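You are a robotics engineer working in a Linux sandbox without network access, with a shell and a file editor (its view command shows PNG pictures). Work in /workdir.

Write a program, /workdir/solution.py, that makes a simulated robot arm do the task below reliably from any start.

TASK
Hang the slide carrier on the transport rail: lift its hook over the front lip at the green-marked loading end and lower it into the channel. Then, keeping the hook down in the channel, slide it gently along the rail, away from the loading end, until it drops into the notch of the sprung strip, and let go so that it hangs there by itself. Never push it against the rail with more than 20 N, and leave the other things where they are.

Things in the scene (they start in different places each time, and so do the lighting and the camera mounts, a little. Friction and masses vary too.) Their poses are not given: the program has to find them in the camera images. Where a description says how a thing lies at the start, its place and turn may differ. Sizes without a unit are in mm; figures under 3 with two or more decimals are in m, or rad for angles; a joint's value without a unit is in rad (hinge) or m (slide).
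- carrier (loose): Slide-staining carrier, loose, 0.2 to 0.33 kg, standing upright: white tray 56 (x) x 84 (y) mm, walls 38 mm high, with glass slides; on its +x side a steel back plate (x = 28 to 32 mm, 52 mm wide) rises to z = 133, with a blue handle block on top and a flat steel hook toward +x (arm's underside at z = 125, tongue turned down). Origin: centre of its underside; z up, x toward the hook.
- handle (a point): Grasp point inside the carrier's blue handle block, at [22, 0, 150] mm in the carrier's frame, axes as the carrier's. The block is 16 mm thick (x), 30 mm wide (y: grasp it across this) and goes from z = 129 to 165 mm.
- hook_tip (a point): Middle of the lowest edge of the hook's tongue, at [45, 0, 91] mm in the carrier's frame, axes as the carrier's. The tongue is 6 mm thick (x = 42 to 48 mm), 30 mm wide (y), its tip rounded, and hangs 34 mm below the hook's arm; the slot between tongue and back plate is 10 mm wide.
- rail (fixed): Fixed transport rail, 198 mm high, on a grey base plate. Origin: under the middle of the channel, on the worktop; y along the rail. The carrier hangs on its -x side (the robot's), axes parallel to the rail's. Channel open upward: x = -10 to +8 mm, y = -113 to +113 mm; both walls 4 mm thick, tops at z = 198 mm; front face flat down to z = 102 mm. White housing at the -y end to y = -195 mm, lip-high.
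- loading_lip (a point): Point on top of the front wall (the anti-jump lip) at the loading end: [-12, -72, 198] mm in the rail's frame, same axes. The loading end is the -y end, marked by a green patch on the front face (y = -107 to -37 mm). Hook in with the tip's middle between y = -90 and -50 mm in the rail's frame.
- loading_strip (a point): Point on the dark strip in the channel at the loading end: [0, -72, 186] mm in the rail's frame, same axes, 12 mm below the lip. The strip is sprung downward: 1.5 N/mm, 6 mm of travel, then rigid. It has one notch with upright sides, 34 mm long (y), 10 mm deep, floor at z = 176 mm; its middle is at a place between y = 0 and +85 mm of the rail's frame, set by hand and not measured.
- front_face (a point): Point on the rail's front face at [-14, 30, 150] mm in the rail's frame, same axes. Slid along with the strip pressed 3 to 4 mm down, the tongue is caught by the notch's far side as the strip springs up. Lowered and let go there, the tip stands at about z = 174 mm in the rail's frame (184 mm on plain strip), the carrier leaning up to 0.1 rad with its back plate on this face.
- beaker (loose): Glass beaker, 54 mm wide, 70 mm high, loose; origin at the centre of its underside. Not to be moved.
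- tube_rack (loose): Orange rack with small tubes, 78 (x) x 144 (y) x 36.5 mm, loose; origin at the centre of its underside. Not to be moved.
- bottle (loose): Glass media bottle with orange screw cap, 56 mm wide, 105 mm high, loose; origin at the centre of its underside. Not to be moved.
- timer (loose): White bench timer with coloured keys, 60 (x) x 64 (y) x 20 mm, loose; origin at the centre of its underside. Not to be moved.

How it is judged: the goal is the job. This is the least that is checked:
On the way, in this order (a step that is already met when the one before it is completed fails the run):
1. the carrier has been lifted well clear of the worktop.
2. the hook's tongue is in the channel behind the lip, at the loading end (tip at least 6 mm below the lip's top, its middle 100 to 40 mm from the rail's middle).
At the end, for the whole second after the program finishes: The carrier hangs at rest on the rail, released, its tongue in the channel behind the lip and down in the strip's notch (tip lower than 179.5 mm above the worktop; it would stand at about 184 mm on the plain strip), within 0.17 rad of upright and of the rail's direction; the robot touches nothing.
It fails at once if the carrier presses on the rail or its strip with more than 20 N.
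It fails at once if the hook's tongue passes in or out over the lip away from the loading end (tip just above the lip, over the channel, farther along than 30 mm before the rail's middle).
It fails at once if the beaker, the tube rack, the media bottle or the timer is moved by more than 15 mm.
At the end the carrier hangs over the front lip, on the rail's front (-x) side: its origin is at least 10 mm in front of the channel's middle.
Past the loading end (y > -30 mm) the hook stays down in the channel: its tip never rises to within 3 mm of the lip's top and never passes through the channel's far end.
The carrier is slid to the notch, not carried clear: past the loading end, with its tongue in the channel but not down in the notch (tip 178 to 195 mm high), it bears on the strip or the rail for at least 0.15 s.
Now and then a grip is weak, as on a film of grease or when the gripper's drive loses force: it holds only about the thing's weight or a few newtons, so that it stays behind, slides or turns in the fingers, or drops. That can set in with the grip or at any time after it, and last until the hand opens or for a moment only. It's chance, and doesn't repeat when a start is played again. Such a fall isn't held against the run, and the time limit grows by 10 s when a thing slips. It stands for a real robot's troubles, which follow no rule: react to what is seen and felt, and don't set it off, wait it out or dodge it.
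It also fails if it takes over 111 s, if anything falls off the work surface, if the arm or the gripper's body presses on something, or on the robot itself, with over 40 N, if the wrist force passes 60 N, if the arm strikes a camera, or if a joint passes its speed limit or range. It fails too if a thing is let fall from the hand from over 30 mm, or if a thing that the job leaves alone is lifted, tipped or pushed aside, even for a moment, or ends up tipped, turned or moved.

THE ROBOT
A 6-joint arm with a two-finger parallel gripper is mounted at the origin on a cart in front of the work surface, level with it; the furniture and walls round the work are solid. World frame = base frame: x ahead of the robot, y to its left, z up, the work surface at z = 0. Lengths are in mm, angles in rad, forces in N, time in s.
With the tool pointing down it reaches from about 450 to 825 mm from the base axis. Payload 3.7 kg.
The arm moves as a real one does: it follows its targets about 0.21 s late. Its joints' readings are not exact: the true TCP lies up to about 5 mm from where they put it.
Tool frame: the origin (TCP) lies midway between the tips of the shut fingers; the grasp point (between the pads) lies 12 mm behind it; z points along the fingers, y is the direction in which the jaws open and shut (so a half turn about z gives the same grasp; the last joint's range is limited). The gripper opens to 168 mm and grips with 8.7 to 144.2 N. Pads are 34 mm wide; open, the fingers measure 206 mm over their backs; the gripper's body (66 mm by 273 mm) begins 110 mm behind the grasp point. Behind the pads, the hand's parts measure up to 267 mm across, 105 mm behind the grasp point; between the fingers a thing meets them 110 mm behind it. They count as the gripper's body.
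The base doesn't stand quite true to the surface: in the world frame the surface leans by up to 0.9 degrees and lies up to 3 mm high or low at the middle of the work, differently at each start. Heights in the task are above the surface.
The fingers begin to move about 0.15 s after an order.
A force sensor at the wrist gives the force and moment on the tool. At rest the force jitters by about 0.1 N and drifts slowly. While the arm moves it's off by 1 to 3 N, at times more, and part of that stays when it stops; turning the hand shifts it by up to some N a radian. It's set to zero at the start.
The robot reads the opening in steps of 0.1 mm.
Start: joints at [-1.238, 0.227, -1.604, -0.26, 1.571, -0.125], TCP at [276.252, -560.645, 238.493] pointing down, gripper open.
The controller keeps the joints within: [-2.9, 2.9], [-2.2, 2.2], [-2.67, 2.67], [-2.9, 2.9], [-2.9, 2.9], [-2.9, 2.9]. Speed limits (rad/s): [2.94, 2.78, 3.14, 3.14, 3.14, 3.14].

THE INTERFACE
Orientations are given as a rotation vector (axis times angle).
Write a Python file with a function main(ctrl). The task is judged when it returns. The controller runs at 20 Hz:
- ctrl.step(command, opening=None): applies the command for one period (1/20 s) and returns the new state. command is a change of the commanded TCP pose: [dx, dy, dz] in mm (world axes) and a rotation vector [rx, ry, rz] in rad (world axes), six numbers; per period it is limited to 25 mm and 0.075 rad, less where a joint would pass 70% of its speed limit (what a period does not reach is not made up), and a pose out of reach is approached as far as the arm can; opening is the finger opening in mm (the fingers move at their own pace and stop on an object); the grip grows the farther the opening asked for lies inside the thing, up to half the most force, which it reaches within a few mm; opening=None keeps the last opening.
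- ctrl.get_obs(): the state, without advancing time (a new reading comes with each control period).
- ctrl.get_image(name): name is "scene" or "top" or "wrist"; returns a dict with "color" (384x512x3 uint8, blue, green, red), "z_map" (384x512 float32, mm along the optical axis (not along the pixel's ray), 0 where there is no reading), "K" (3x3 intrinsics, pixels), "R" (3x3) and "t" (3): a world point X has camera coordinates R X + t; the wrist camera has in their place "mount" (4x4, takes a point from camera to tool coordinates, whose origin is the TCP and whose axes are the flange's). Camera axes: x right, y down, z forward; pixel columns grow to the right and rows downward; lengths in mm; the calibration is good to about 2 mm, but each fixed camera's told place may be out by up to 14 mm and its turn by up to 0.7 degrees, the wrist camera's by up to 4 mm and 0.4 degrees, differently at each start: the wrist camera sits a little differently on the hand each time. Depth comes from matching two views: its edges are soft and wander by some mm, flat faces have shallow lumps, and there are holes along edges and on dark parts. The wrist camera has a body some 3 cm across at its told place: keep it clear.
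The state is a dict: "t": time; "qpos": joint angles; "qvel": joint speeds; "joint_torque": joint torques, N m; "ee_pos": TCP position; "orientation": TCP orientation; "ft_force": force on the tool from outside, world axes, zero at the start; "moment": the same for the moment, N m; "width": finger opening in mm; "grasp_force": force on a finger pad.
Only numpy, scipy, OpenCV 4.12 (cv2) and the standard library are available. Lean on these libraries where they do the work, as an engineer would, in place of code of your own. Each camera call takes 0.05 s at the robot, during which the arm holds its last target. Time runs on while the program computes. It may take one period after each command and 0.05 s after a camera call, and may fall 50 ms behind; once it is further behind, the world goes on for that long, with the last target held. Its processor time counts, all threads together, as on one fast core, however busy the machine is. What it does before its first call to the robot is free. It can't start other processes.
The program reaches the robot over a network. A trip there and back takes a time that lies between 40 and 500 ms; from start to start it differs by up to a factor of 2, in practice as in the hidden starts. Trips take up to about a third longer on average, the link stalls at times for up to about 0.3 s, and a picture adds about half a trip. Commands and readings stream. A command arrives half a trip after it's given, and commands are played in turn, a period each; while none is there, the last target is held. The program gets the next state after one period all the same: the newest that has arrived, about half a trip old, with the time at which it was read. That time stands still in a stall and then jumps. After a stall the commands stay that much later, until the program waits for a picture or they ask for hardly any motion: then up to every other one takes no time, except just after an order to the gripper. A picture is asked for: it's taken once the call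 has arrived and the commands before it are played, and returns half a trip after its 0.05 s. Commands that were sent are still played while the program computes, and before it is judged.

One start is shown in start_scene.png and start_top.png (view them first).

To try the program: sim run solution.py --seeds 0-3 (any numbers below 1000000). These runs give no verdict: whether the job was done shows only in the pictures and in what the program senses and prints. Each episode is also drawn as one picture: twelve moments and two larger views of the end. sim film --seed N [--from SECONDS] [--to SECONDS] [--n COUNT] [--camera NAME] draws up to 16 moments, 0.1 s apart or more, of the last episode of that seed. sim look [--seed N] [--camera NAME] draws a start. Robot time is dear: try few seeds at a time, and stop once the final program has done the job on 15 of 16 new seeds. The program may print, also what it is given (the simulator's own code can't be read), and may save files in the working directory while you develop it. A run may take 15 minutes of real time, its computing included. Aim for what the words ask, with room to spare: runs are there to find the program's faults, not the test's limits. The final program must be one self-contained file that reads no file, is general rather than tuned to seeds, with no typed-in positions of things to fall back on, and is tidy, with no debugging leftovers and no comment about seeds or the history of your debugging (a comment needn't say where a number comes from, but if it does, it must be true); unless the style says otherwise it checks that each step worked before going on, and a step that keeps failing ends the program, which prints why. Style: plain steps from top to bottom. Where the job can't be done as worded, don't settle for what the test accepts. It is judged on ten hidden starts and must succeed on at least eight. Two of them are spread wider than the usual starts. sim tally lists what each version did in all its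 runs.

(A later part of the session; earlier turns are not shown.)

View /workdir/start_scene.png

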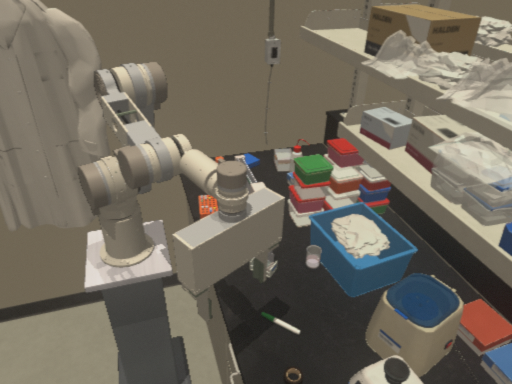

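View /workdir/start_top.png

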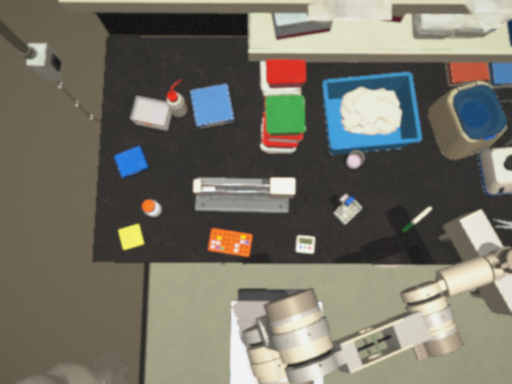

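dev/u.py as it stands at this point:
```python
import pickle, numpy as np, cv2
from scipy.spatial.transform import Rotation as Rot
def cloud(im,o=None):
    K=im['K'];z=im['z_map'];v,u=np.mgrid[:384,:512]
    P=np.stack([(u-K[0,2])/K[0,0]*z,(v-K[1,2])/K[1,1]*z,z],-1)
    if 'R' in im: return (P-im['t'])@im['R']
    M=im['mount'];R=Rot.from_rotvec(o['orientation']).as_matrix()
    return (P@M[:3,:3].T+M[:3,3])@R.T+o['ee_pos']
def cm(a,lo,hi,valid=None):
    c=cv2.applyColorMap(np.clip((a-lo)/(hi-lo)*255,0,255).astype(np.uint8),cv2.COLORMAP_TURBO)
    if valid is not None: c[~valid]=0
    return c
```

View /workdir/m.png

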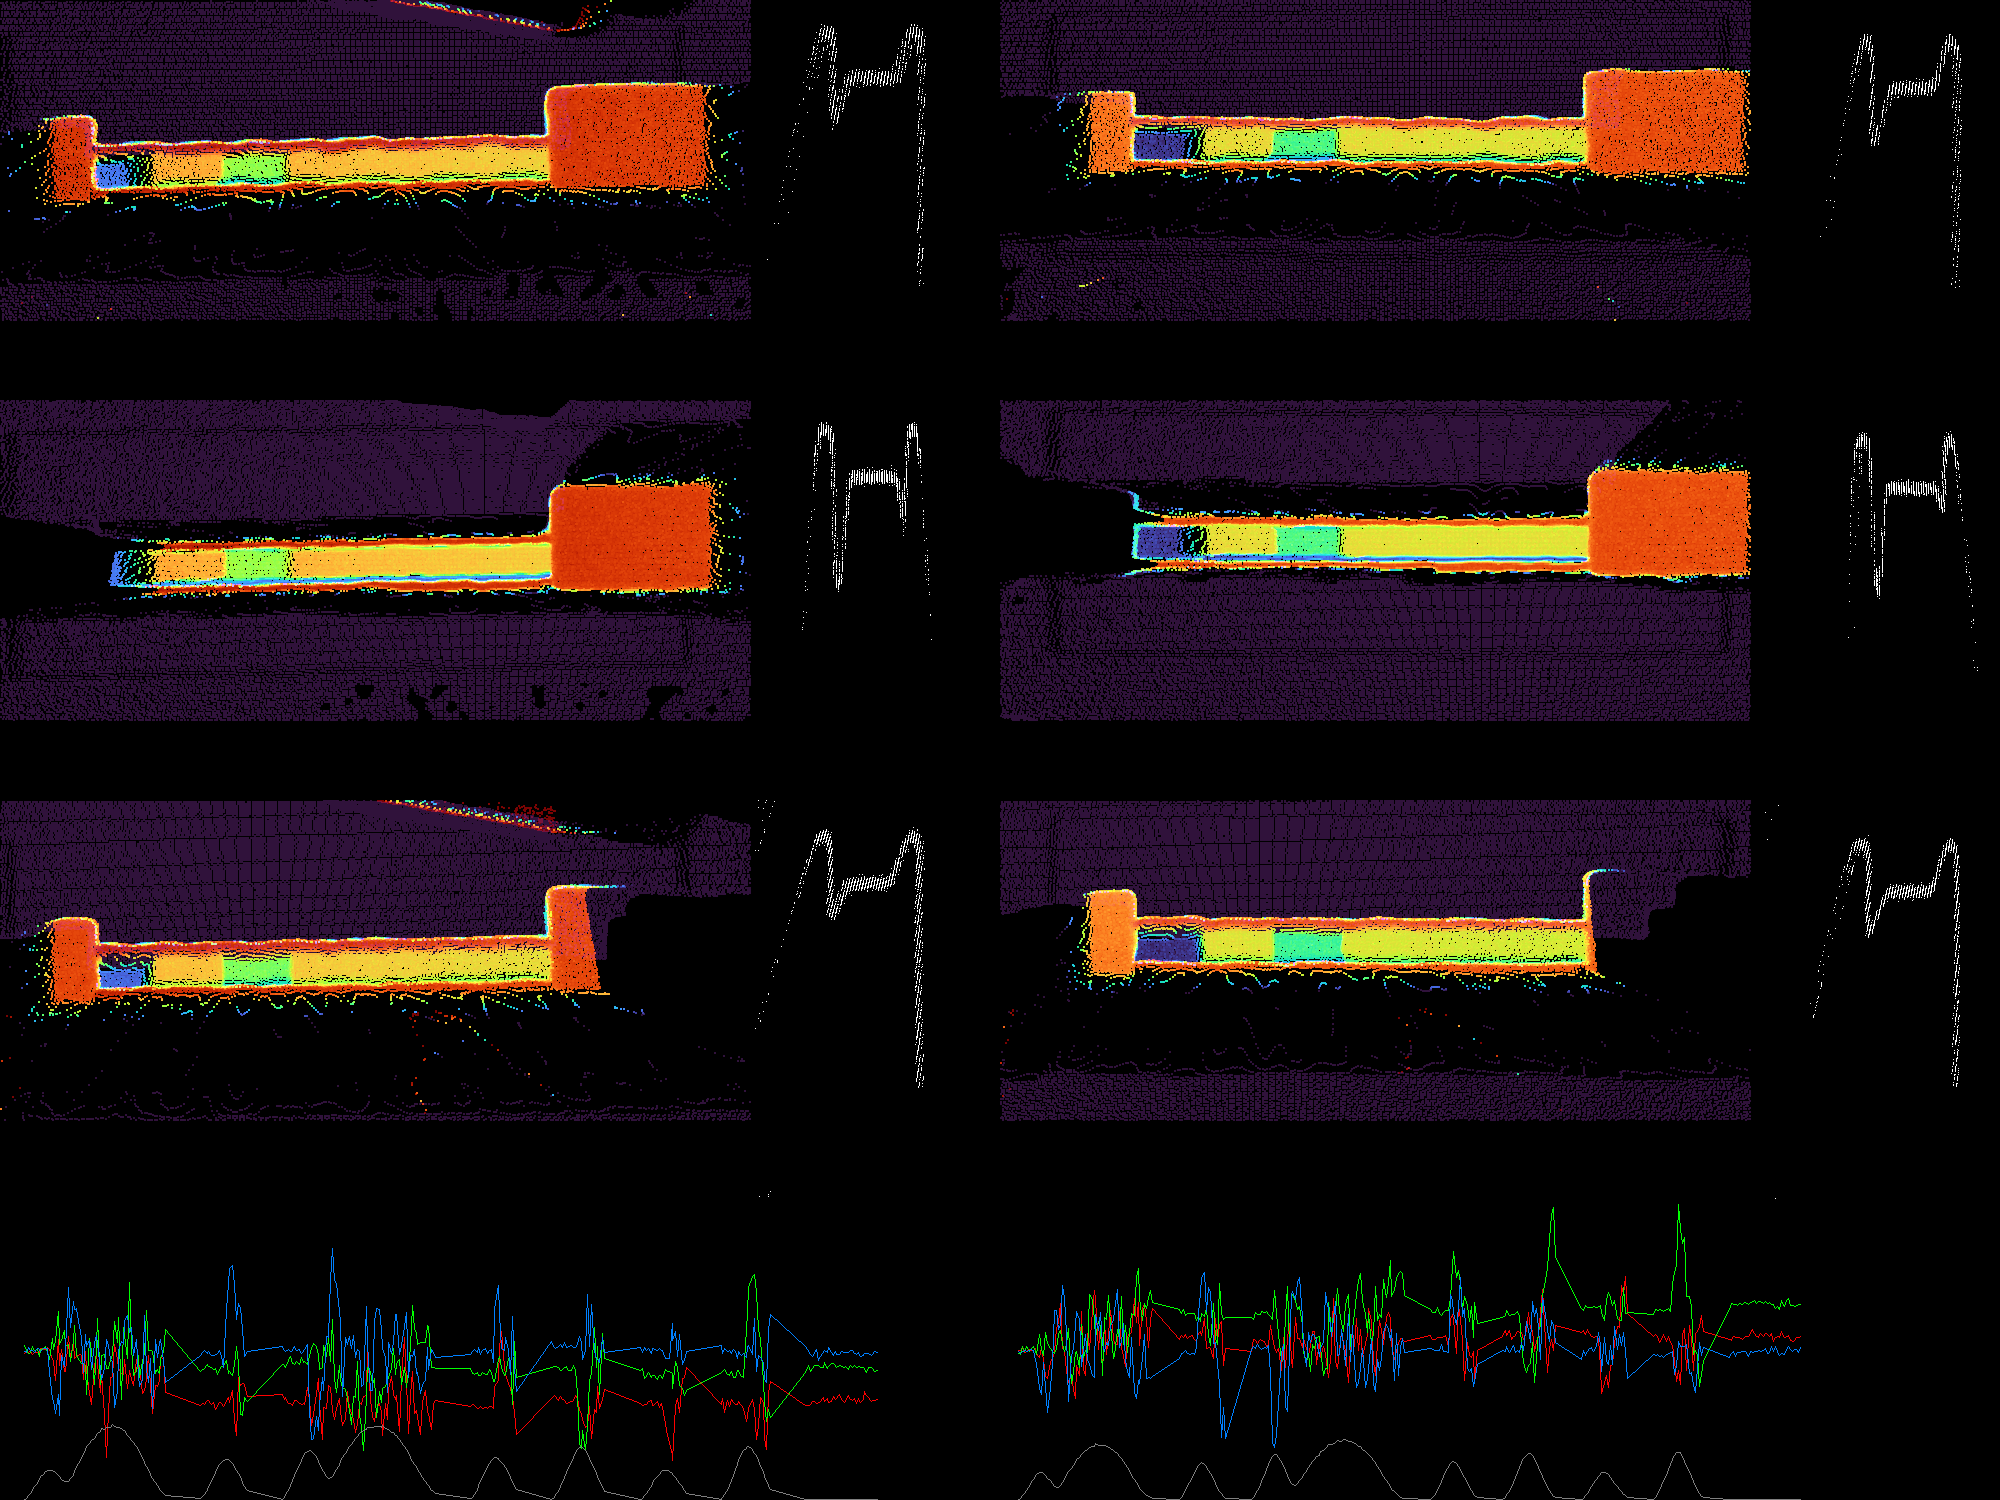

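```bash
cd /workdir; cat > dev/fit.py <<'E'
import numpy as np, cv2
from scipy.optimize import least_squares
from scipy.spatial.transform import Rotation
def boxes(*b):
    b=np.array(b,float).reshape(-1,3,2); return b.mean(2),(b[...,1]-b[...,0])/2
CARRIER=boxes((14,30,-15,15,129,165),(28,32,-26,26,0,133),(30,48,-15,15,125,129),(42,48,-15,15,91,129),
              (-28,28,-42,-39,0,38),(-28,28,39,42,0,38),(-28,28,-42,42,0,30))
RAIL=boxes((-14,-10,-113,113,102,198),(8,12,-113,113,102,198),(-7,6,-113,-20,180,186),(-14,38,-195,-113,100,198),(-18,24,113,135,100,198))
def sdf(model,P):
    q=np.abs(P[:,None]-model[0])-model[1]
    return (np.linalg.norm(np.maximum(q,0),axis=2)+np.minimum(q.max(2),0)).min(1)
def pose(p,yaw=0,rv=None):
    T=np.eye(4);T[:3,3]=p;T[:3,:3]=Rotation.from_rotvec([0,0,yaw] if rv is None else rv).as_matrix();return T
def local(T,P): return (P-T[:3,3])@T[:3,:3]
def fit(model,P,T,pivot,prior=(20,20,20,.1,.1,.2),scales=(3,1,.5),n=1500):
    P=P[::max(1,len(P)//n)];L=local(T,P)-pivot;prior=np.array(prior,float)
    def res(x):
        x=x*prior
        return sdf(model,(L-x[:3])@Rotation.from_rotvec(x[3:]).as_matrix()+pivot)
    x=np.zeros(6)
    for s in scales:
        r=least_squares(lambda x:np.r_[res(x),x*.5],x,loss='cauchy',f_scale=s,max_nfev=12,ftol=1e-4);x=r.x
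    d=res(x);x=x*prior
    return T@pose(pivot+x[:3],rv=x[3:])@pose(-np.array(pivot)),np.mean(np.abs(d)<1.5)
def draw(img,model,T,im,Tc,k=4,col=(0,0,255)):
    M=np.linalg.inv(Tc)@T
    for c,h in zip(*model):
        s=np.array([[i,j,l] for i in(-1,1) for j in(-1,1) for l in(-1,1)]);X=(c+s*h)@M[:3,:3].T+M[:3,3];x=X@im['K'].T;x=(x[:,:2]/x[:,2:]+.5)*k-.5
        for a in range(8):
            for b in range(a):
                if (s[a]!=s[b]).sum()==1: cv2.line(img,tuple(np.round(x[a]).astype(int)),tuple(np.round(x[b]).astype(int)),col,1)
E
cat > dev/a2.py <<'E'
import sys,time;sys.path.insert(0,'dev')
from u import *
from fit import *
np.set_printoptions(linewidth=200,suppress=True,precision=2)
out=[]
for f in ('80951','86006'):
  d=pickle.load(open(f'dev/p1_{f}.pkl','rb'));c,yaw=d['rail'];row=[]
  T0=pose([*c,0],yaw)
  for n in ('r0','r1','r2','r3','r4','r5'):
    im,o=d[n];ok=im['z_map']>0;P=cloud(im,o)[ok];L=local(T0,P);t=time.process_time()
    k=(np.abs(L[:,0]-10)<45)&(L[:,1]>-215)&(L[:,1]<150)&(L[:,2]>180)&(L[:,2]<215)
    T,q=fit(RAIL,P[k],T0,np.array([0,0,198.]),n=3000)
    L=local(T,P);k=(np.abs(L[:,0])<4)&(L[:,1]>-100)&(L[:,1]<-30)&(L[:,2]>180)
    k2=(np.abs(L[:,0]-10)<10)&(L[:,1]>-160)&(L[:,1]<-120)&(L[:,2]>180)
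    print(n,T[:3,3]+198*T[:3,2],Rot.from_matrix(T[:3,:3]).as_rotvec()*1000,round(q,2),round(time.process_time()-t,2),np.median(L[k,2]).round(2),np.median(L[k2,2]).round(2))
    if n=='r0':
      img=cv2.resize(im['color'],None,fx=4,fy=4,interpolation=0);draw(img,RAIL,T,im,pose(o['ee_pos'],rv=o['orientation'])@im['mount']);R_=img[300:800,:2000]
      top=L[(L[:,2]>196)&(L[:,2]<202)&(np.abs(L[:,0])<50)]
      for a,b in((-190,-120),(118,130),(-100,100)): print('  ',np.percentile(top[(top[:,1]>a)&(top[:,1]<b),0],[1,99]))
      print(np.percentile(top[:,1],[.2,99.8]))
  for n in ('c0','c1'):
    im,o=d[n];ok=im['z_map']>0;P=cloud(im,o);hsv=cv2.cvtColor(im['color'],cv2.COLOR_BGR2HSV);t=time.process_time()
    m=ok&(hsv[...,0]>98)&(hsv[...,0]<125)&(hsv[...,1]>90)&(np.linalg.norm(P-d['H'],axis=2)<50)
    B=P[m];top=B[B[:,2]>np.percentile(B[:,2],90)-3].mean(0)
    P=P[ok];P=P[(np.linalg.norm(P[:,:2]-top[:2],axis=1)<70)&(P[:,2]>top[2]-145)&(P[:,2]<top[2]+8)]
    Ts=[pose(top,y)@pose([-22,0,-165]) for y in np.arange(0,6.28,.1)]
    T=min(Ts,key=lambda T:np.minimum(np.abs(sdf(CARRIER,local(T,P[::10]))),5).mean())
    T,q=fit(CARRIER,P,T,np.array([22,0,150.]))
    print(n,T[:3,:3]@[22,0,150]+T[:3,3],Rot.from_matrix(T[:3,:3]).as_euler('xyz')*1000,q,time.process_time()-t)
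    L=local(T,P);k=(np.abs(L[:,1])<30)&(L[:,0]<20)&(L[:,2]<60);print('  slides',np.percentile(L[k,2],[10,50,90]));k=(np.abs(L[:,1])<10)&(L[:,0]>37)&(L[:,0]<45)&(L[:,2]>100);print('  arm',np.percentile(L[k,2],[10,50,90]))
    img=cv2.resize(im['color'],None,fx=4,fy=4,interpolation=0);draw(img,CARRIER,T,im,pose(o['ee_pos'],rv=o['orientation'])@im['mount']);row.append(img[350:900,550:1550])
  out+= [R_,np.hstack(row)]
cv2.imwrite('m.png',np.vstack(out))
E
OMP_NUM_THREADS=1 python3 dev/a2.py
```

View /workdir/m.png

```text
r0 [598.35  43.28 204.58] [  9.32   2.55 114.24] 0.76 0.49 186.47 198.12
   [-13.18  35.22]
   [-13.6   23.91]
   [-13.01  12.3 ]
[-191.34  131.74]
r1 [598.69  40.93 205.52] [ 14.52  -0.2  112.27] 0.81 0.34 186.21 198.15
r2 [596.73  40.75 212.17] [ 86.71 -37.97 118.49] 0.58 0.55 183.12 198.67
r3 [599.6   40.77 212.43] [ 88.84 -21.23  88.91] 0.61 0.33 182.36 198.41
r4 [600.88  41.62 205.54] [15.48 -2.83 87.95] 0.8 0.3 378.79 370.86
r5 [600.89  42.29 205.7 ] [15.56 -3.39 89.5 ] 0.8 0.31 377.79 371.41
c0 [ 540.3  -348.47  154.02] [ -21.08   -6.02 2666.35] 0.6157365050320219 0.3152624199999998
  slides [19.97 21.12 22.79]
  arm [130.2  131.16 132.8 ]
c1 [ 540.45 -349.71  153.42] [ -22.86  -12.52 2656.61] 0.6227544910179641 0.3487348880000005
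  slides [20.63 22.43 24.44]
  arm [130.26 131.27 136.14]
r0 [508.03  49.81 200.7 ] [ -8.34  22.63 216.59] 0.78 0.36 186.7 198.08
   [-13.12  35.32]
   [-13.8   23.36]
   [-13.18  11.93]
[-191.52  132.76]
r1 [508.67  47.67 201.85] [  1.84   9.09 216.65] 0.83 0.57 186.1 198.06
r2 [504.95  48.89 200.85] [-22.45  81.09 217.87] 0.64 0.43 185.5 nan
r3 [506.17  54.99 200.77] [  1.46   1.7  216.53] 0.66 0.59 186.2 194.91
r4 [508.64  48.19 201.94] [  2.72  13.8  214.76] 0.85 0.33 186.18 198.02
r5 [508.62  48.81 202.09] [  2.99  10.97 214.66] 0.86 0.3 186.14 198.02
c0 [ 478.02 -349.87  155.22] [  2.55 -40.42 621.95] 0.6529850746268657 0.3789314189999997
  slides [21.72 23.66 26.67]
  arm [128.77 129.76 130.72]
c1 [ 477.44 -350.37  154.6 ] [  2.32 -45.79 616.46] 0.6712852365026278 0.4486655690000001
  slides [22.27 24.62 28.14]
  arm [128.82 129.78 130.71]
numpy/_core/fromnumeric.py:3860: RuntimeWarning: Mean of empty slice.
  return _methods._mean(a, axis=axis, dtype=dtype,
numpy/_core/_methods.py:144: RuntimeWarning: invalid value encountered in scalar divide
  ret = ret.dtype.type(ret / rcount)
```

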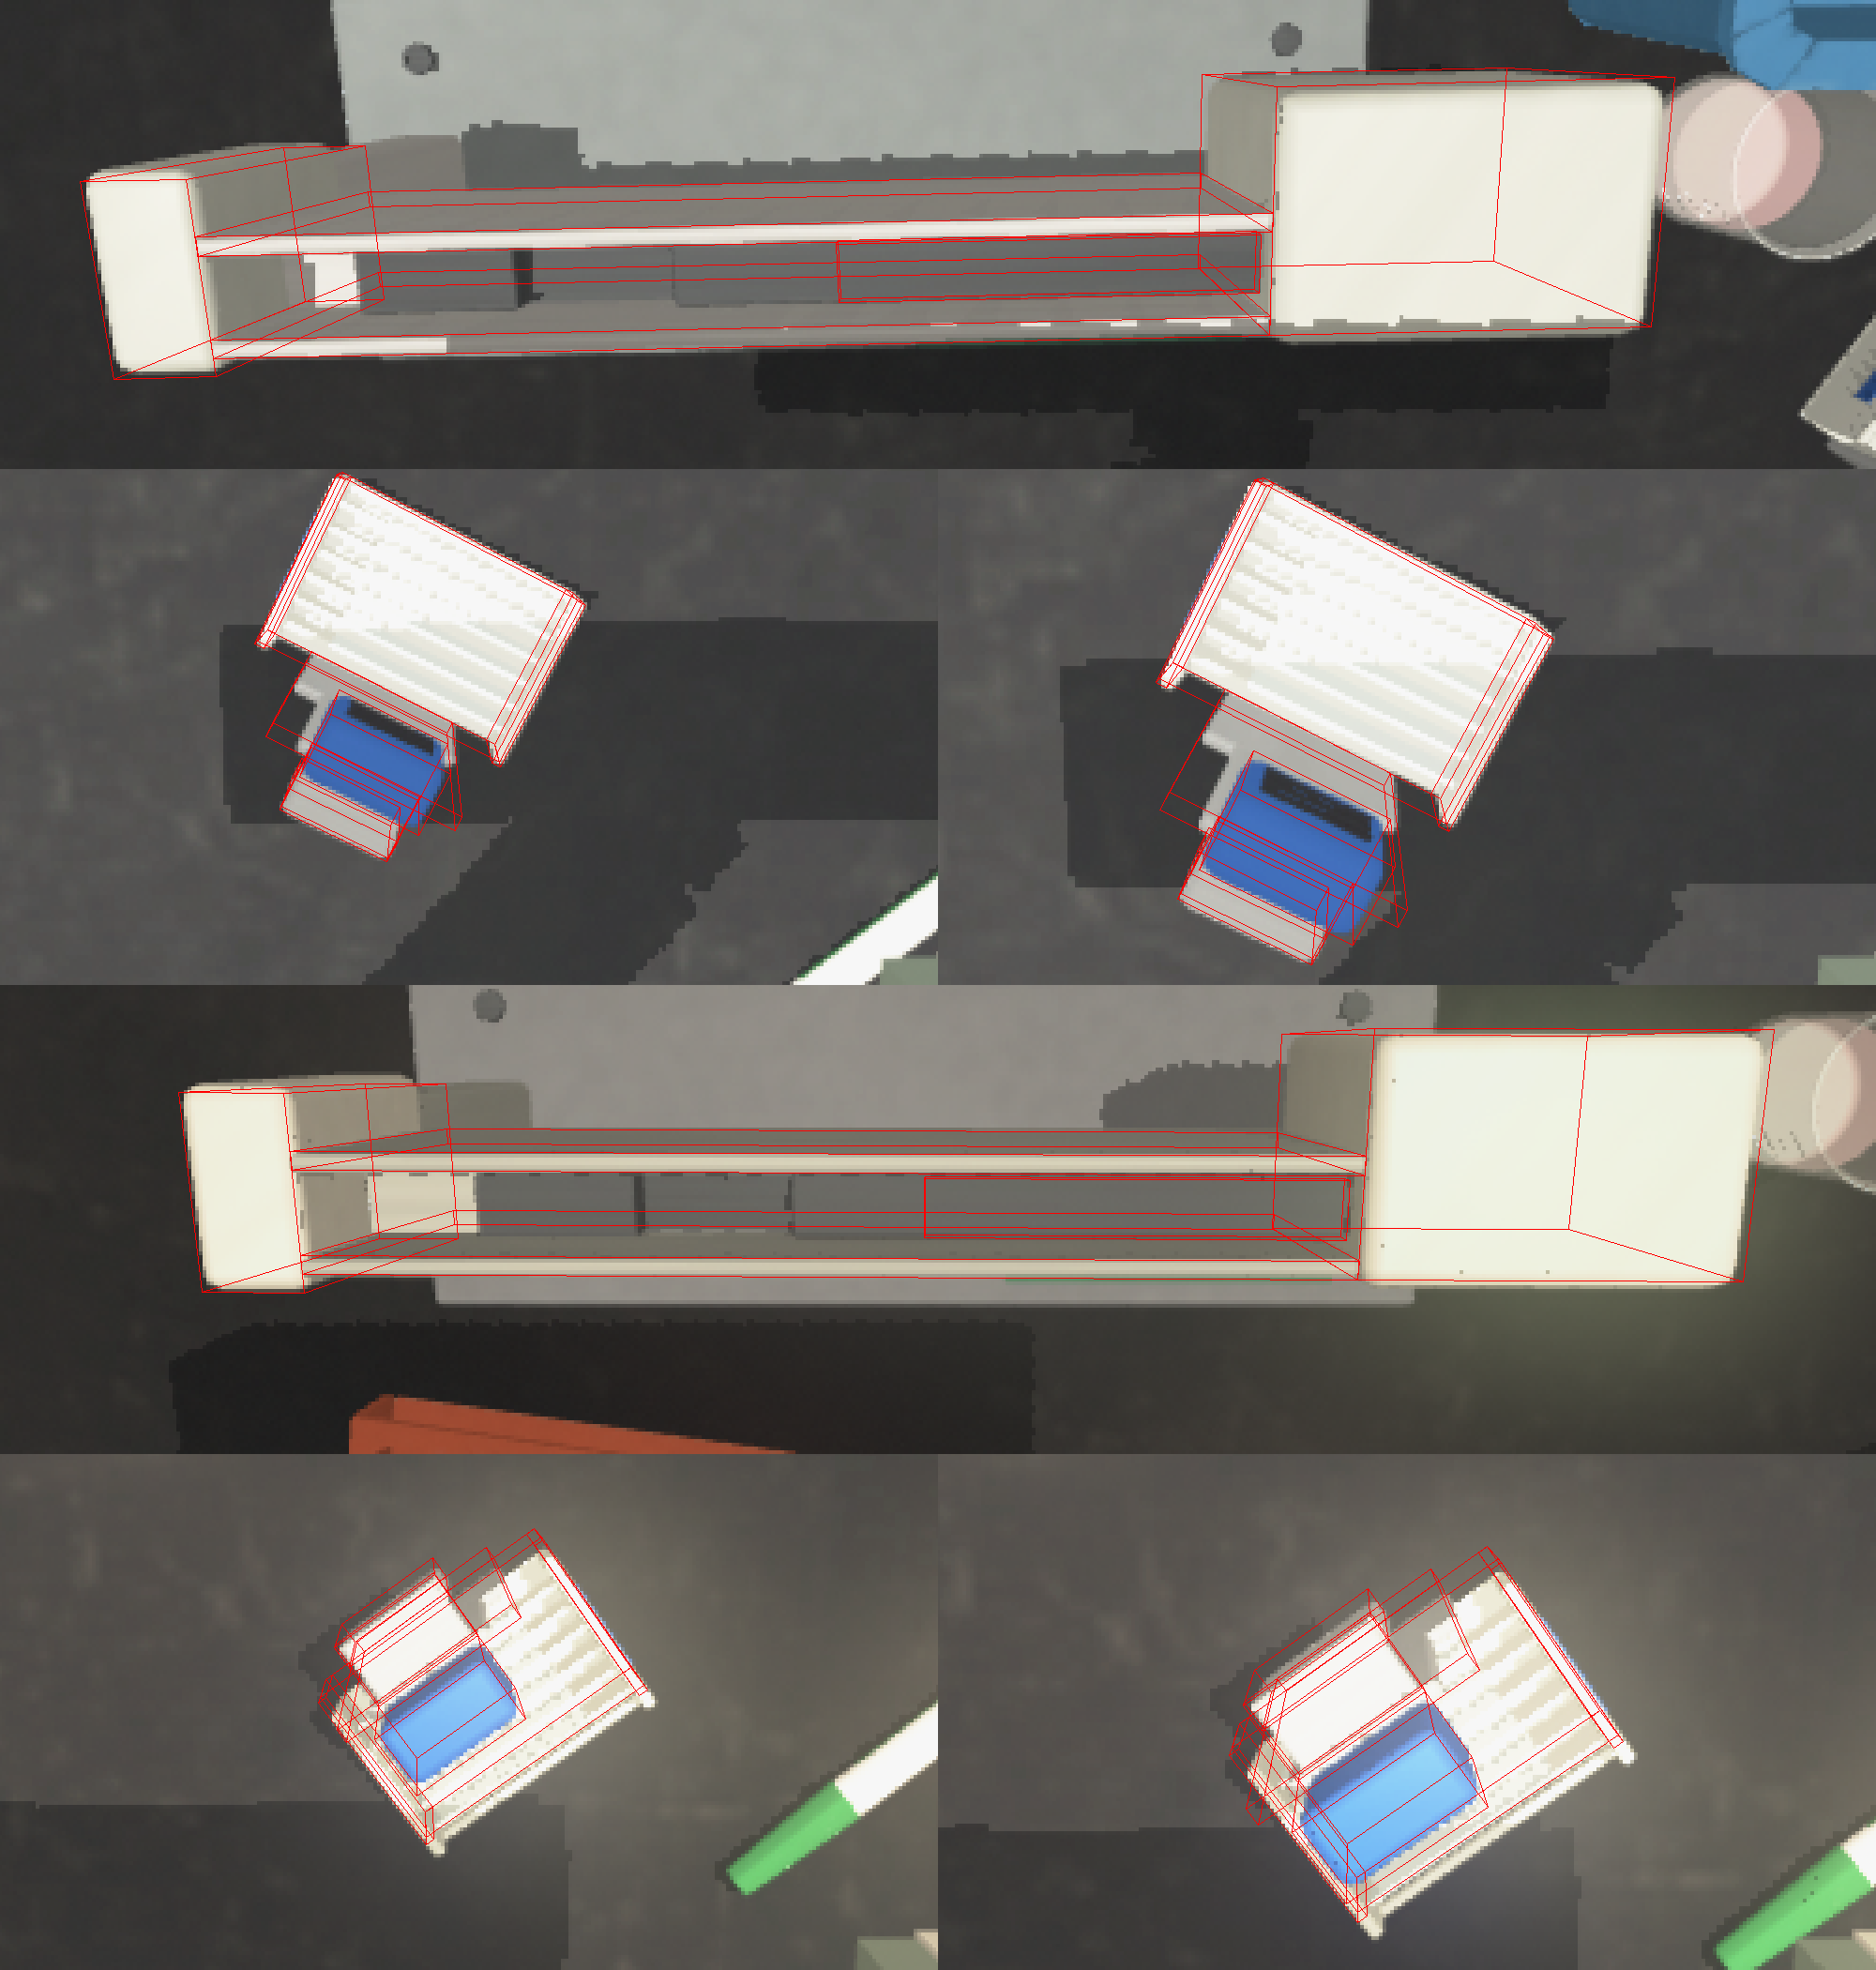

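```bash
cd /workdir; cat > dev/a3.py <<'E'
import sys,time;sys.path.insert(0,'dev')
from u import *
from fit import *
np.set_printoptions(linewidth=200,suppress=True,precision=2)
out=[]
for f in ('80951','86006'):
  d=pickle.load(open(f'dev/p1_{f}.pkl','rb'));row=[]
  for n in ('c0','c1','r0','r1','r2','r3'):
    im,o=d[n];P=cloud(im,o);ok=(im['z_map']>0)&(np.abs(P[...,2])<20)&(im['color'].max(2)<110);Q=P[ok][::20]
    A=np.c_[Q[:,0]-500,Q[:,1],np.ones(len(Q))]
    x=least_squares(lambda x:A@x-Q[:,2],[0,0,0],loss='cauchy',f_scale=1).x
    print(n,x[:2]*1000,x[2],o['orientation']*1000)
    row.append(cm(P[...,2]-(P[...,0]-500)*x[0]-P[...,1]*x[1]-x[2],-5,12,im['z_map']>0))
  out+=[np.hstack(row[:3]),np.hstack(row[3:])]
cv2.imwrite('m.png',np.vstack(out))
E
OMP_NUM_THREADS=1 python3 dev/a3.py; sim film --seed 0 --from 4 --to 5 --n 1 --camera scene
```

View /workdir/m.png

View /workdir/pics/film_4_0.png

```text
c0 [ 1.75 13.33] 8.513963511676995 [3141.31   -0.27    2.89]
c1 [ 1.15 14.13] 8.228212153080898 [3141.09    0.      3.3 ]
r0 [ 0.96 15.73] 6.482170562154676 [3137.79  148.83    2.9 ]
r1 [ 1.54 15.54] 6.6763609213290565 [3137.61  149.44    2.9 ]
r2 [ 0.82 15.92] 5.911096416814414 [-3138.02  -148.73    -2.92]
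r3 [-0.75 16.19] 5.252529032216734 [3137.89  149.19    3.29]
c0 [-11.1    0.09] 4.7951095762644185 [3141.4    -0.44    0.76]
c1 [-11.45   0.56] 4.299035126738237 [3141.18    0.05    1.46]
r0 [-11.63   2.21] 3.9959204734516702 [-3121.98  -348.31    -0.86]
r1 [-10.48   2.25] 4.151723371819788 [3121.81  349.34    0.7 ]
r2 [-11.77   2.96] 3.4846919750858896 [-3122.02  -347.69    -1.73]
r3 [-13.34   3.09] 3.0249604451607213 [3122.14  348.71    1.43]
picture: /workdir/pics/part_0_0.png
```

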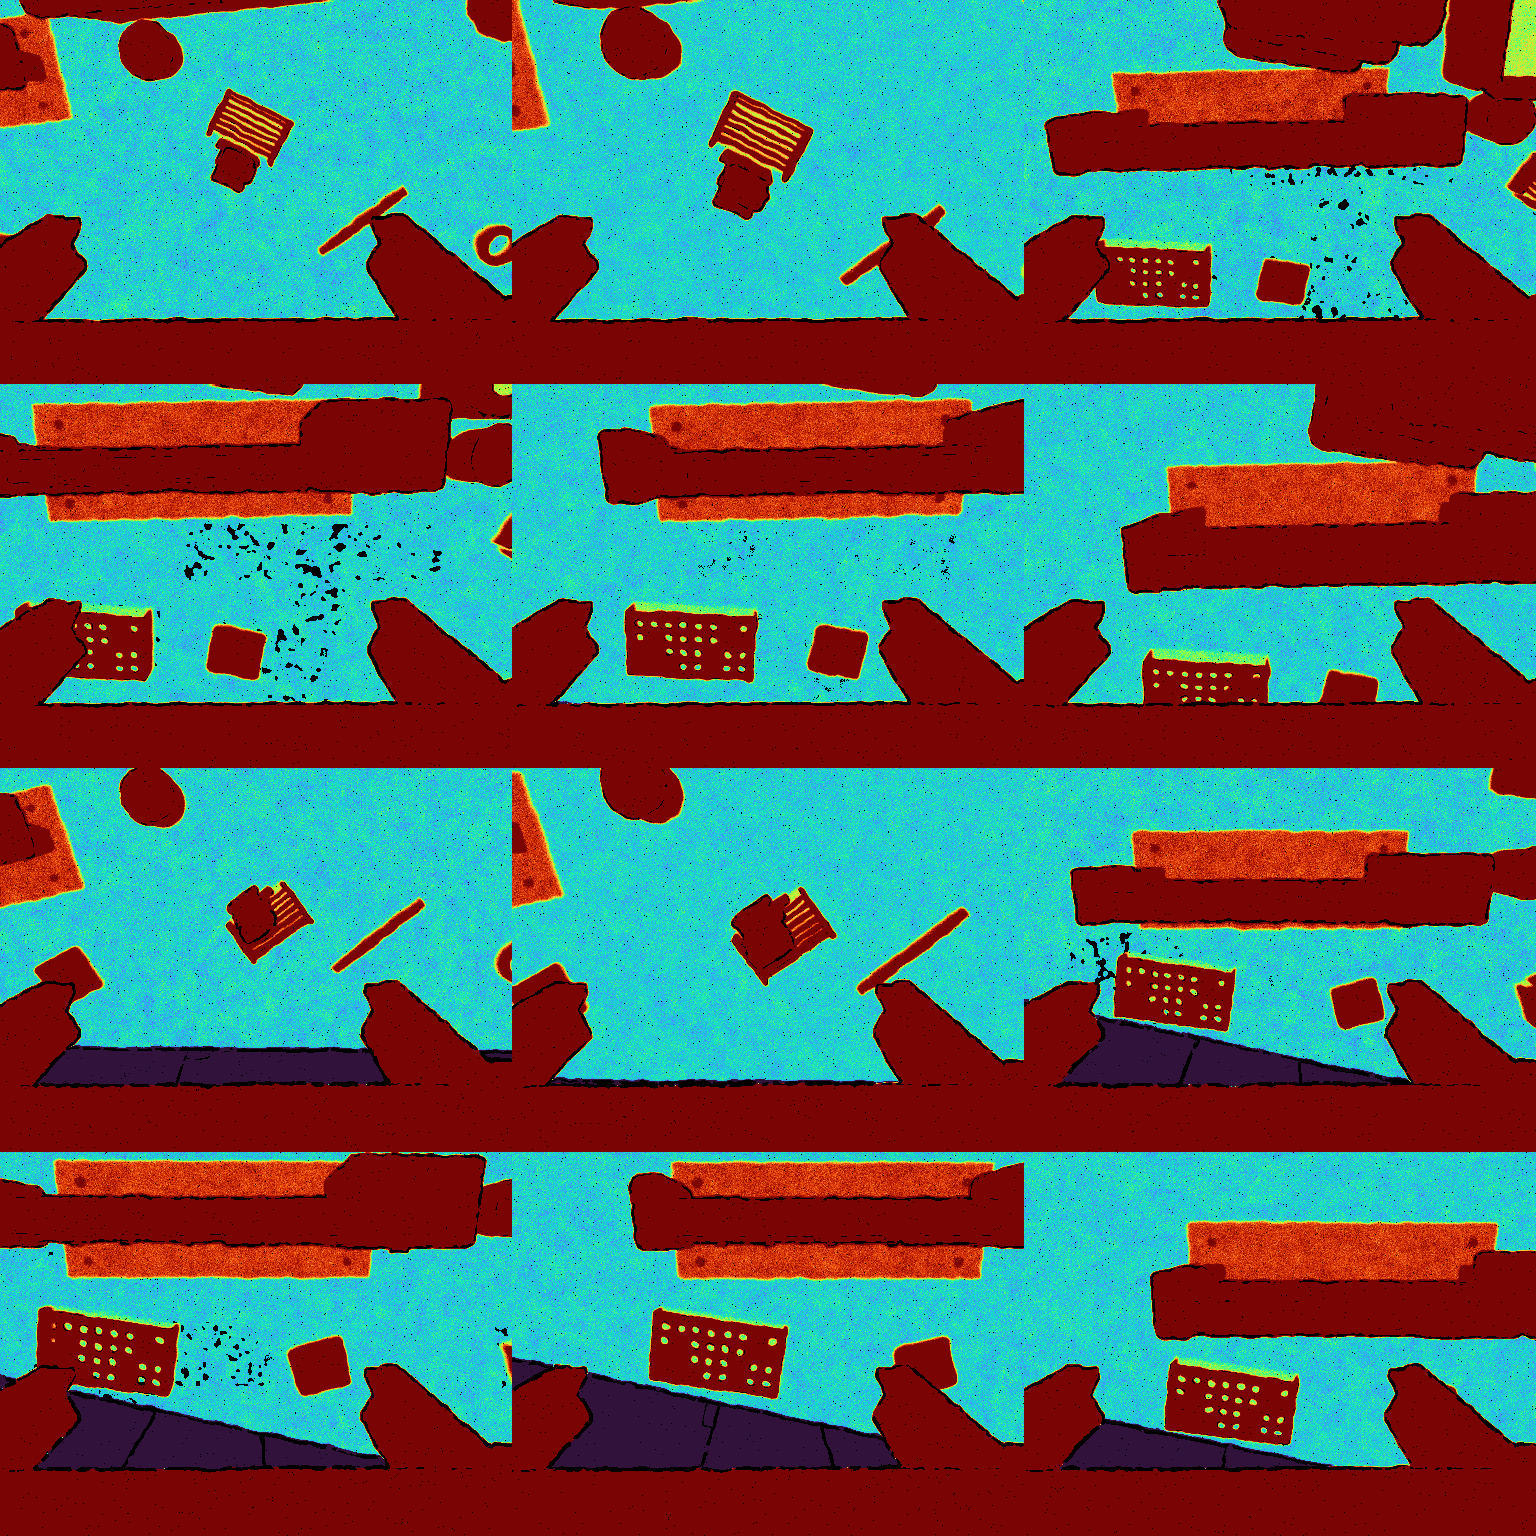

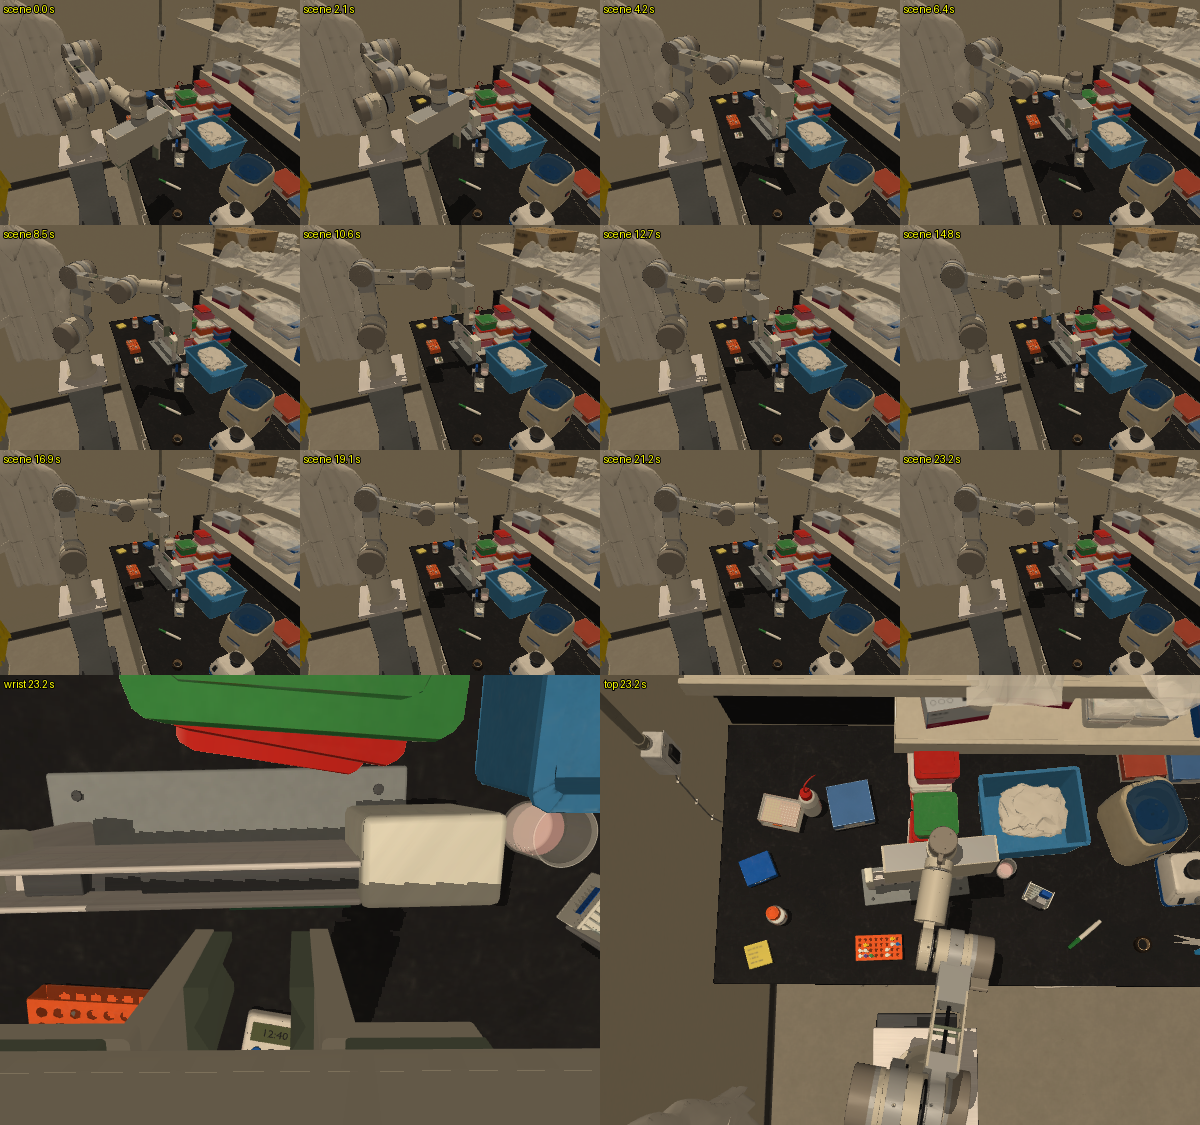

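```bash
cd /workdir; cat > dev/core.py <<'E'
import cv2
import numpy as np
from scipy.optimize import least_squares
from scipy.spatial.transform import Rotation

PERIOD = 0.05
CARRIER = np.array([(14,30,-15,15,129,165),(28,32,-26,26,0,100),(28,32,-18,18,0,133),(30,48,-15,15,125,130),(42,48,-15,15,91,129),
              (-28,28,-42,-39,0,38),(-28,28,39,42,0,38),(-28,28,-42,42,0,22)],float)
RAIL = np.array([(-14,-10,-113,113,102,198),(8,12,-113,113,102,198),(-7,6,-113,-20,180,186),(-15,37,-193,-113,100,198),(-16,24,113,134,100,198)],float)
class Failed(Exception): pass
def frame(position=(0, 0, 0), yaw=0.0, pitch=0.0, roll=0.0):
    pose = np.eye(4)
    pose[:3, :3] = Rotation.from_euler("ZYX", [yaw, pitch, roll]).as_matrix()
    pose[:3, 3] = position
    return pose
def angles(pose): return Rotation.from_matrix(pose[:3, :3]).as_euler("ZYX")
def to_world(pose, points): return np.asarray(points) @ pose[:3, :3].T + pose[:3, 3]
def to_local(pose, points): return (points - pose[:3, 3]) @ pose[:3, :3]
def inside(points, box): return np.all((points > box[0::2]) & (points < box[1::2]), axis=-1)
def wrap(a): return (a + np.pi) % (2 * np.pi) - np.pi
FLIP = frame(roll=np.pi)
inv=np.linalg.inv
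def hand_pose(state):
    pose = frame(state["ee_pos"]); pose[:3, :3] = Rotation.from_rotvec(state["orientation"]).as_matrix()
    return pose @ FLIP
class Picture:
    def __init__(self, image, hand=None):
        K, z = image["K"], image["z_map"]
        v, u = np.indices(z.shape)
        rays = np.dstack([(u - K[0, 2]) / K[0, 0], (v - K[1, 2]) / K[1, 1], np.ones(z.shape)])
        if hand is None:
            camera = np.eye(4); camera[:3, :3] = image["R"].T; camera[:3, 3] = -image["R"].T @ image["t"]
        else:
            camera = hand @ FLIP @ image["mount"]
        self.camera=camera
        self.grid = to_world(camera, rays * z[..., None]); self.valid = z > 0
        self.points = self.grid[self.valid]
        self.hsv = cv2.cvtColor(image["color"], cv2.COLOR_BGR2HSV)
class Arm:
    def __init__(self, ctrl):
        self.ctrl = ctrl; self.state = ctrl.get_obs(); self.target = hand_pose(self.state)
    def step(self, target=None, opening=None):
        target = self.target if target is None else target
        turn = Rotation.from_matrix(target[:3, :3] @ self.target[:3, :3].T).as_rotvec()
        self.state = self.ctrl.step(np.r_[target[:3, 3] - self.target[:3, 3], turn], opening)
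        self.target = target
    def wait(self, seconds, opening=None):
        for _ in range(round(seconds / PERIOD)): self.step(opening=opening)
    def last_joint(self, pose):
        heading = lambda p: np.arctan2(p[1, 3], p[0, 3]) - angles(p)[0]
        return wrap(self.state["qpos"][5] + heading(pose) - heading(hand_pose(self.state)))
    def move(self, goal, speed=200, opening=None):
        p0, a0 = self.target[:3, 3], angles(self.target)
        shift, turn = goal[:3, 3] - p0, angles(goal) - a0
        swing = np.arctan2(goal[1, 3], goal[0, 3]) - np.arctan2(p0[1], p0[0])
        full = self.last_joint(self.target) - self.last_joint(goal) + swing
        turn[0] = full + wrap(turn[0] - full)
        n = int(1.5 * max(np.linalg.norm(shift) / speed, np.linalg.norm(turn) / 1.2, 0.2) / PERIOD) + 1
        for s in np.arange(1, n + 1) / n:
            s = s * s * (3 - 2 * s)
            self.step(frame(p0 + s * shift, *(a0 + s * turn)), opening)
    def look(self):
        self.wait(0.45)
        image = self.ctrl.get_image("wrist")
        states = []
        for _ in range(4):
            self.step(); states.append(self.state)
        self.force = np.mean([s["ft_force"] for s in states], axis=0)
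        hand = hand_pose(self.state); hand[:3, 3] = np.mean([s["ee_pos"] for s in states], axis=0)
        self.hand = hand
        return Picture(image, hand)
def distance(model, points):
    gap = np.maximum(model[:, 0::2] - points[:, None], points[:, None] - model[:, 1::2])
    return (np.linalg.norm(np.maximum(gap, 0), axis=2) + np.minimum(gap.max(axis=2), 0)).min(axis=1)
def fit(model, points, guess, pivot, free, n=1200):
    points = to_local(guess, points[::max(1, len(points) // n)])
    unit = np.array([1, 1, 1, .01, .01, .01])
    def change(x):
        full = np.zeros(6); full[free] = x; full *= unit
        return frame(pivot + full[:3], *full[3:]) @ frame(-pivot)
    misfit = lambda x: distance(model, to_local(change(x), points))
    x = np.zeros(len(free))
    for scale in (3.0, 0.7):
        x = least_squares(misfit, x, loss="cauchy", f_scale=scale, max_nfev=15, ftol=1e-4).x
    return guess @ change(x), np.mean(np.abs(misfit(x)) < 2)
def worktop(pic):
    p = pic.grid[::5, ::5][pic.valid[::5, ::5]]
    p = p[(np.abs(p[:, 2]) < 35) & (p[:,0]>320)]
    A = np.c_[p[:, :2], np.ones(len(p))]
    a, b, c = least_squares(lambda x: A @ x - p[:, 2], [0, 0, np.median(p[:, 2])], jac=lambda x:A, loss="cauchy", f_scale=1.5).x
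    return frame((0, 0, c), 0, -a, b)
def blobs(mask):
    count, labels, stats, _ = cv2.connectedComponentsWithStats(mask.astype(np.uint8))
    return [labels == i for i in range(1, count) if stats[i, 4] >= 10]
def spot_rail(pic, table):
    g = to_local(table, pic.grid)
    for b in blobs(pic.valid & (g[..., 2] > 175) & (g[..., 2] < 220)):
        p = g[b][:, :2].astype(np.float32)
        size = cv2.minAreaRect(p)[1]
        if len(p) > 300 and 290 < max(size) < 370 and min(size) < 90:
            along = cv2.fitLine(p, cv2.DIST_L2, 0, .01, .01)[:2, 0]; along *= np.sign(along[1])
            s = p @ along; bar = p[(s > s.min() + 100) & (s < s.max() - 35)]
            line = cv2.fitLine(bar, cv2.DIST_L2, 0, .01, .01)[:, 0]; along = line[:2] * np.sign(line[1])
            s = (p - line[2:]) @ along
            return table @ frame((*(line[2:] + along * ((s.min() + s.max()) / 2 + 30)), 0), np.arctan2(-along[0], along[1]))
    raise Failed("no rail")
def spot_handle(pic, table):
    g = to_local(table, pic.grid); h, s, v = np.moveaxis(pic.hsv, 2, 0)
    found=[]
    for b in blobs((h > 98) & (h < 125) & (s > 100) & (v > 50)):
        p = g[b & pic.valid]
        if len(p) < 8: continue
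        top = p[p[:, 2] > np.percentile(p[:, 2], 85) - 4]
        c = np.median(top, axis=0)
        if c[2] > 120 and c[2]<290 and np.percentile(np.linalg.norm(p[:, :2] - c[:2], axis=1), 80) < 25: found.append((len(p),c))
    print(found)
    return to_world(table, max(found,key=lambda f:f[0])[1])
def fit_rail(pic, guess):
    for _ in range(2):
        p = pic.points[inside(to_local(guess, pic.points), np.array([-35, 55, -215, 150, 182, 212]))]
        guess, q = fit(RAIL, p, guess, np.array([0, 0, 198.]), [0, 1, 2, 3], 2000)
    return guess, q
def fit_carrier(pic, table):
    top = spot_handle(pic, table)
    p = pic.points[inside(pic.points - top, np.array([-65, 65, -65, 65, -150, 8]))]
    gs = [table @ frame(to_local(table, top), y) @ frame((-22, 0, -165)) for y in np.arange(0, 6.28, .1)]
    g = min(gs, key=lambda g: np.minimum(np.abs(distance(CARRIER, to_local(g, p[::10]))), 5).mean())
    return fit(CARRIER, p, g, np.array([22, 0, 150.]), [0, 1, 2, 3])
E
cat dev/core.py > dev/p2.py; cat >> dev/p2.py <<'E'
import pickle
class Rec:
    def __init__(s,c): s.c=c;s.log=[];s.ims=[]
    def step(s,d,o=None): r=s.c.step(d,o);s.log.append((r,np.array(d),o));return r
    def get_obs(s): return s.c.get_obs()
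    def get_image(s,n): i=s.c.get_image(n);s.ims.append((n,i,s.c.get_obs(),len(s.log)));return i
def main(c):
    ctrl=Rec(c);D={}
    np.set_printoptions(precision=2,suppress=True)
    try:
        arm=Arm(ctrl);pic=Picture(ctrl.get_image('top'));table=worktop(pic);rail=spot_rail(pic,table);H=spot_handle(pic,table)
        rail=frame((*rail[:2,3],0),angles(rail)[0])
        arm.move(frame((0,0,60))@arm.target)
        arm.move(rail@frame((-70,-5,300)),250,54)
        pic=arm.look();table=worktop(pic);rail,q=fit_rail(pic,table@frame((*rail[:2,3],0),angles(rail)[0]));print('rail',rail[:3,3],angles(rail),q,arm.state['t']);D['rail']=rail
        arm.move(frame((H[0]-30,H[1],260)),250)
        pic=arm.look();table=worktop(pic);car,q=fit_carrier(pic,table);print('car',car[:3,3],angles(car),q,arm.state['t']);D['car0']=car
        arm.move(car@frame((12,0,215)))
        pic=arm.look();table=worktop(pic);car,q=fit_carrier(pic,table);print('car',car[:3,3],angles(car),q,arm.state['t']);D['car']=car
        arm.move(car@frame((22,0,185)));arm.move(car@frame((22,0,140)),80);arm.look();print(arm.force)
        arm.wait(1.0,20);arm.look();print(arm.force,arm.state['width'],arm.state['grasp_force'])
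        for i in range(3):
            arm.move(frame((0,0,-.5))@arm.target);arm.look();print('press',arm.force,arm.hand[:3,3]-arm.target[:3,3])
        arm.move(frame((0,0,40))@arm.target,80);arm.look();print(arm.force)
        arm.move(frame((0,0,80))@arm.target,80)
        arm.move(rail@frame((-70,-68,258)),150);arm.look();print(arm.force)
        arm.move(rail@frame((-36,-68,258)),50);arm.look();print(arm.force)
        arm.move(rail@frame((-36,-68,258),pitch=.05),50);arm.look();print(arm.force)
    finally:
        D['log']=ctrl.log;D['ims']=ctrl.ims
        pickle.dump(D,open('/workdir/dev/p2_%d.pkl'%int(abs(ctrl.ims[0][1]['t'][0])*1000),'wb'))
E
sim run dev/p2.py --seeds 1-3; ls dev
```

```text
seed 1: ran (34.48 s, 0.29 s of it while the program computed)
  peaks (forces smoothed over 0.04 s; joint_speed as a share of its limit): {'wrist_N': 16.11, 'joint_speed': 0.33}
  printed:
    [(13, array([ 721.64, -156.49,  142.81])), (9, array([ 663.4 , -183.06,  137.03])), (30, array([ 469.41, -333.59,  159.41]))]
    rail [505.24  49.75   3.64] [0.22 0.01 0.01] 0.8402421984163949 5.875
    [(705, array([ 477.71, -351.28,  164.83]))]
    car [ 458.67 -363.58    4.97] [0.62 0.01 0.01] 0.7776470588235294 9.5833
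    [(1196, array([ 476.08, -351.21,  164.79]))]
    car [ 456.63 -365.06    5.65] [0.64 0.01 0.01] 0.785814606741573 11.6083
    [0.22 1.48 0.01]
    [1.01 0.99 0.63] 29.638 71.8847930431366
    press [0.86 1.91 5.95] [ 0.26 -0.34  0.52]
    press [ 0.06  3.06 10.14] [ 0.45 -0.51  0.93]
    press [-0.96  4.14 14.51] [ 0.65 -0.69  1.35]
    [ 0.2   1.39 -2.77]
    [ 0.43  0.88 -2.86]
    [ 0.34  1.03 -2.84]
    [ 0.12  1.01 -2.72]
seed 2: ran (35.69 s, 0.31 s of it while the program computed)
  peaks (forces smoothed over 0.04 s; joint_speed as a share of its limit): {'wrist_N': 17.48, 'joint_speed': 0.36}
  printed:
    [(40, array([ 431.56, -218.84,  158.6 ]))]
    rail [548.44 120.47   2.2 ] [-0.13 -0.    0.01] 0.8263181214000886 6.5167
    [(779, array([ 423.6 , -229.95,  165.12]))]
    car [ 409.03 -247.46   -1.94] [ 0.94 -0.01 -0.  ] 0.7594779366065879 10.1167
    [(1175, array([ 425.41, -229.18,  164.89]))]
    car [ 410.95 -248.13   -1.85] [ 0.94 -0.01 -0.  ] 0.7762687634024303 12.65
    [-0.35  0.53  0.08]
    [ 0.11  0.4  -0.31] 29.638 72.09923028945923
    press [-2.41  2.31  7.14] [ 0.37 -0.4   0.63]
    press [-3.5   2.95 11.88] [ 0.71 -0.67  1.12]
    press [-4.39  3.65 16.68] [ 1.04 -0.93  1.61]
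    [-0.22  0.49 -2.94]
    [-0.23  0.1  -3.02]
    [-0.17  0.38 -3.13]
    [-0.09  0.24 -3.04]
seed 3: ran (35.02 s, 0.38 s of it while the program computed)
  peaks (forces smoothed over 0.04 s; joint_speed as a share of its limit): {'wrist_N': 16.98, 'joint_speed': 0.36}
  printed:
    [(35, array([ 509.49, -288.01,  158.68]))]
    rail [551.81 134.07   2.57] [ 0.07 -0.02  0.01] 0.8623895862389587 6.225
    [(794, array([ 512.36, -274.97,  165.18]))]
    car [ 504.66 -294.45   -0.04] [ 1.26 -0.01 -0.01] 0.745774647887324 9.9333
    [(1177, array([ 511.04, -272.68,  165.2 ]))]
    car [ 502.75 -295.14    0.67] [ 1.25 -0.01 -0.02] 0.7840909090909091 12.7333
    [-0.62 -0.25 -0.23]
    [ 0.15 -0.18  0.61] 29.638 72.01693654060364
    press [-0.5   1.3   5.94] [ 0.25 -0.33  0.54]
    press [-1.82  2.38 10.58] [ 0.52 -0.44  0.96]
    press [-2.91  3.62 15.1 ] [ 0.76 -0.62  1.4 ]
    [-0.18 -0.1  -2.97]
    [-0.17  0.14 -2.81]
    [-0.25  0.07 -2.91]
    [-0.15  0.18 -2.69]
seed 1 drawn, picture: /workdir/pics/film_7_1.png
seed 2 drawn, picture: /workdir/pics/film_7_2.png
seed 3 drawn, picture: /workdir/pics/film_7_3.png
3 run
a1.py
a2.py
a3.py
core.py
fit.py
p0.py
p0_80951.pkl
p0_86006.pkl
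p1.py
p1_80951.pkl
p1_86006.pkl
p2.py
p2_64043.pkl
p2_86006.pkl
p2_88021.pkl
u.py
v.py
```

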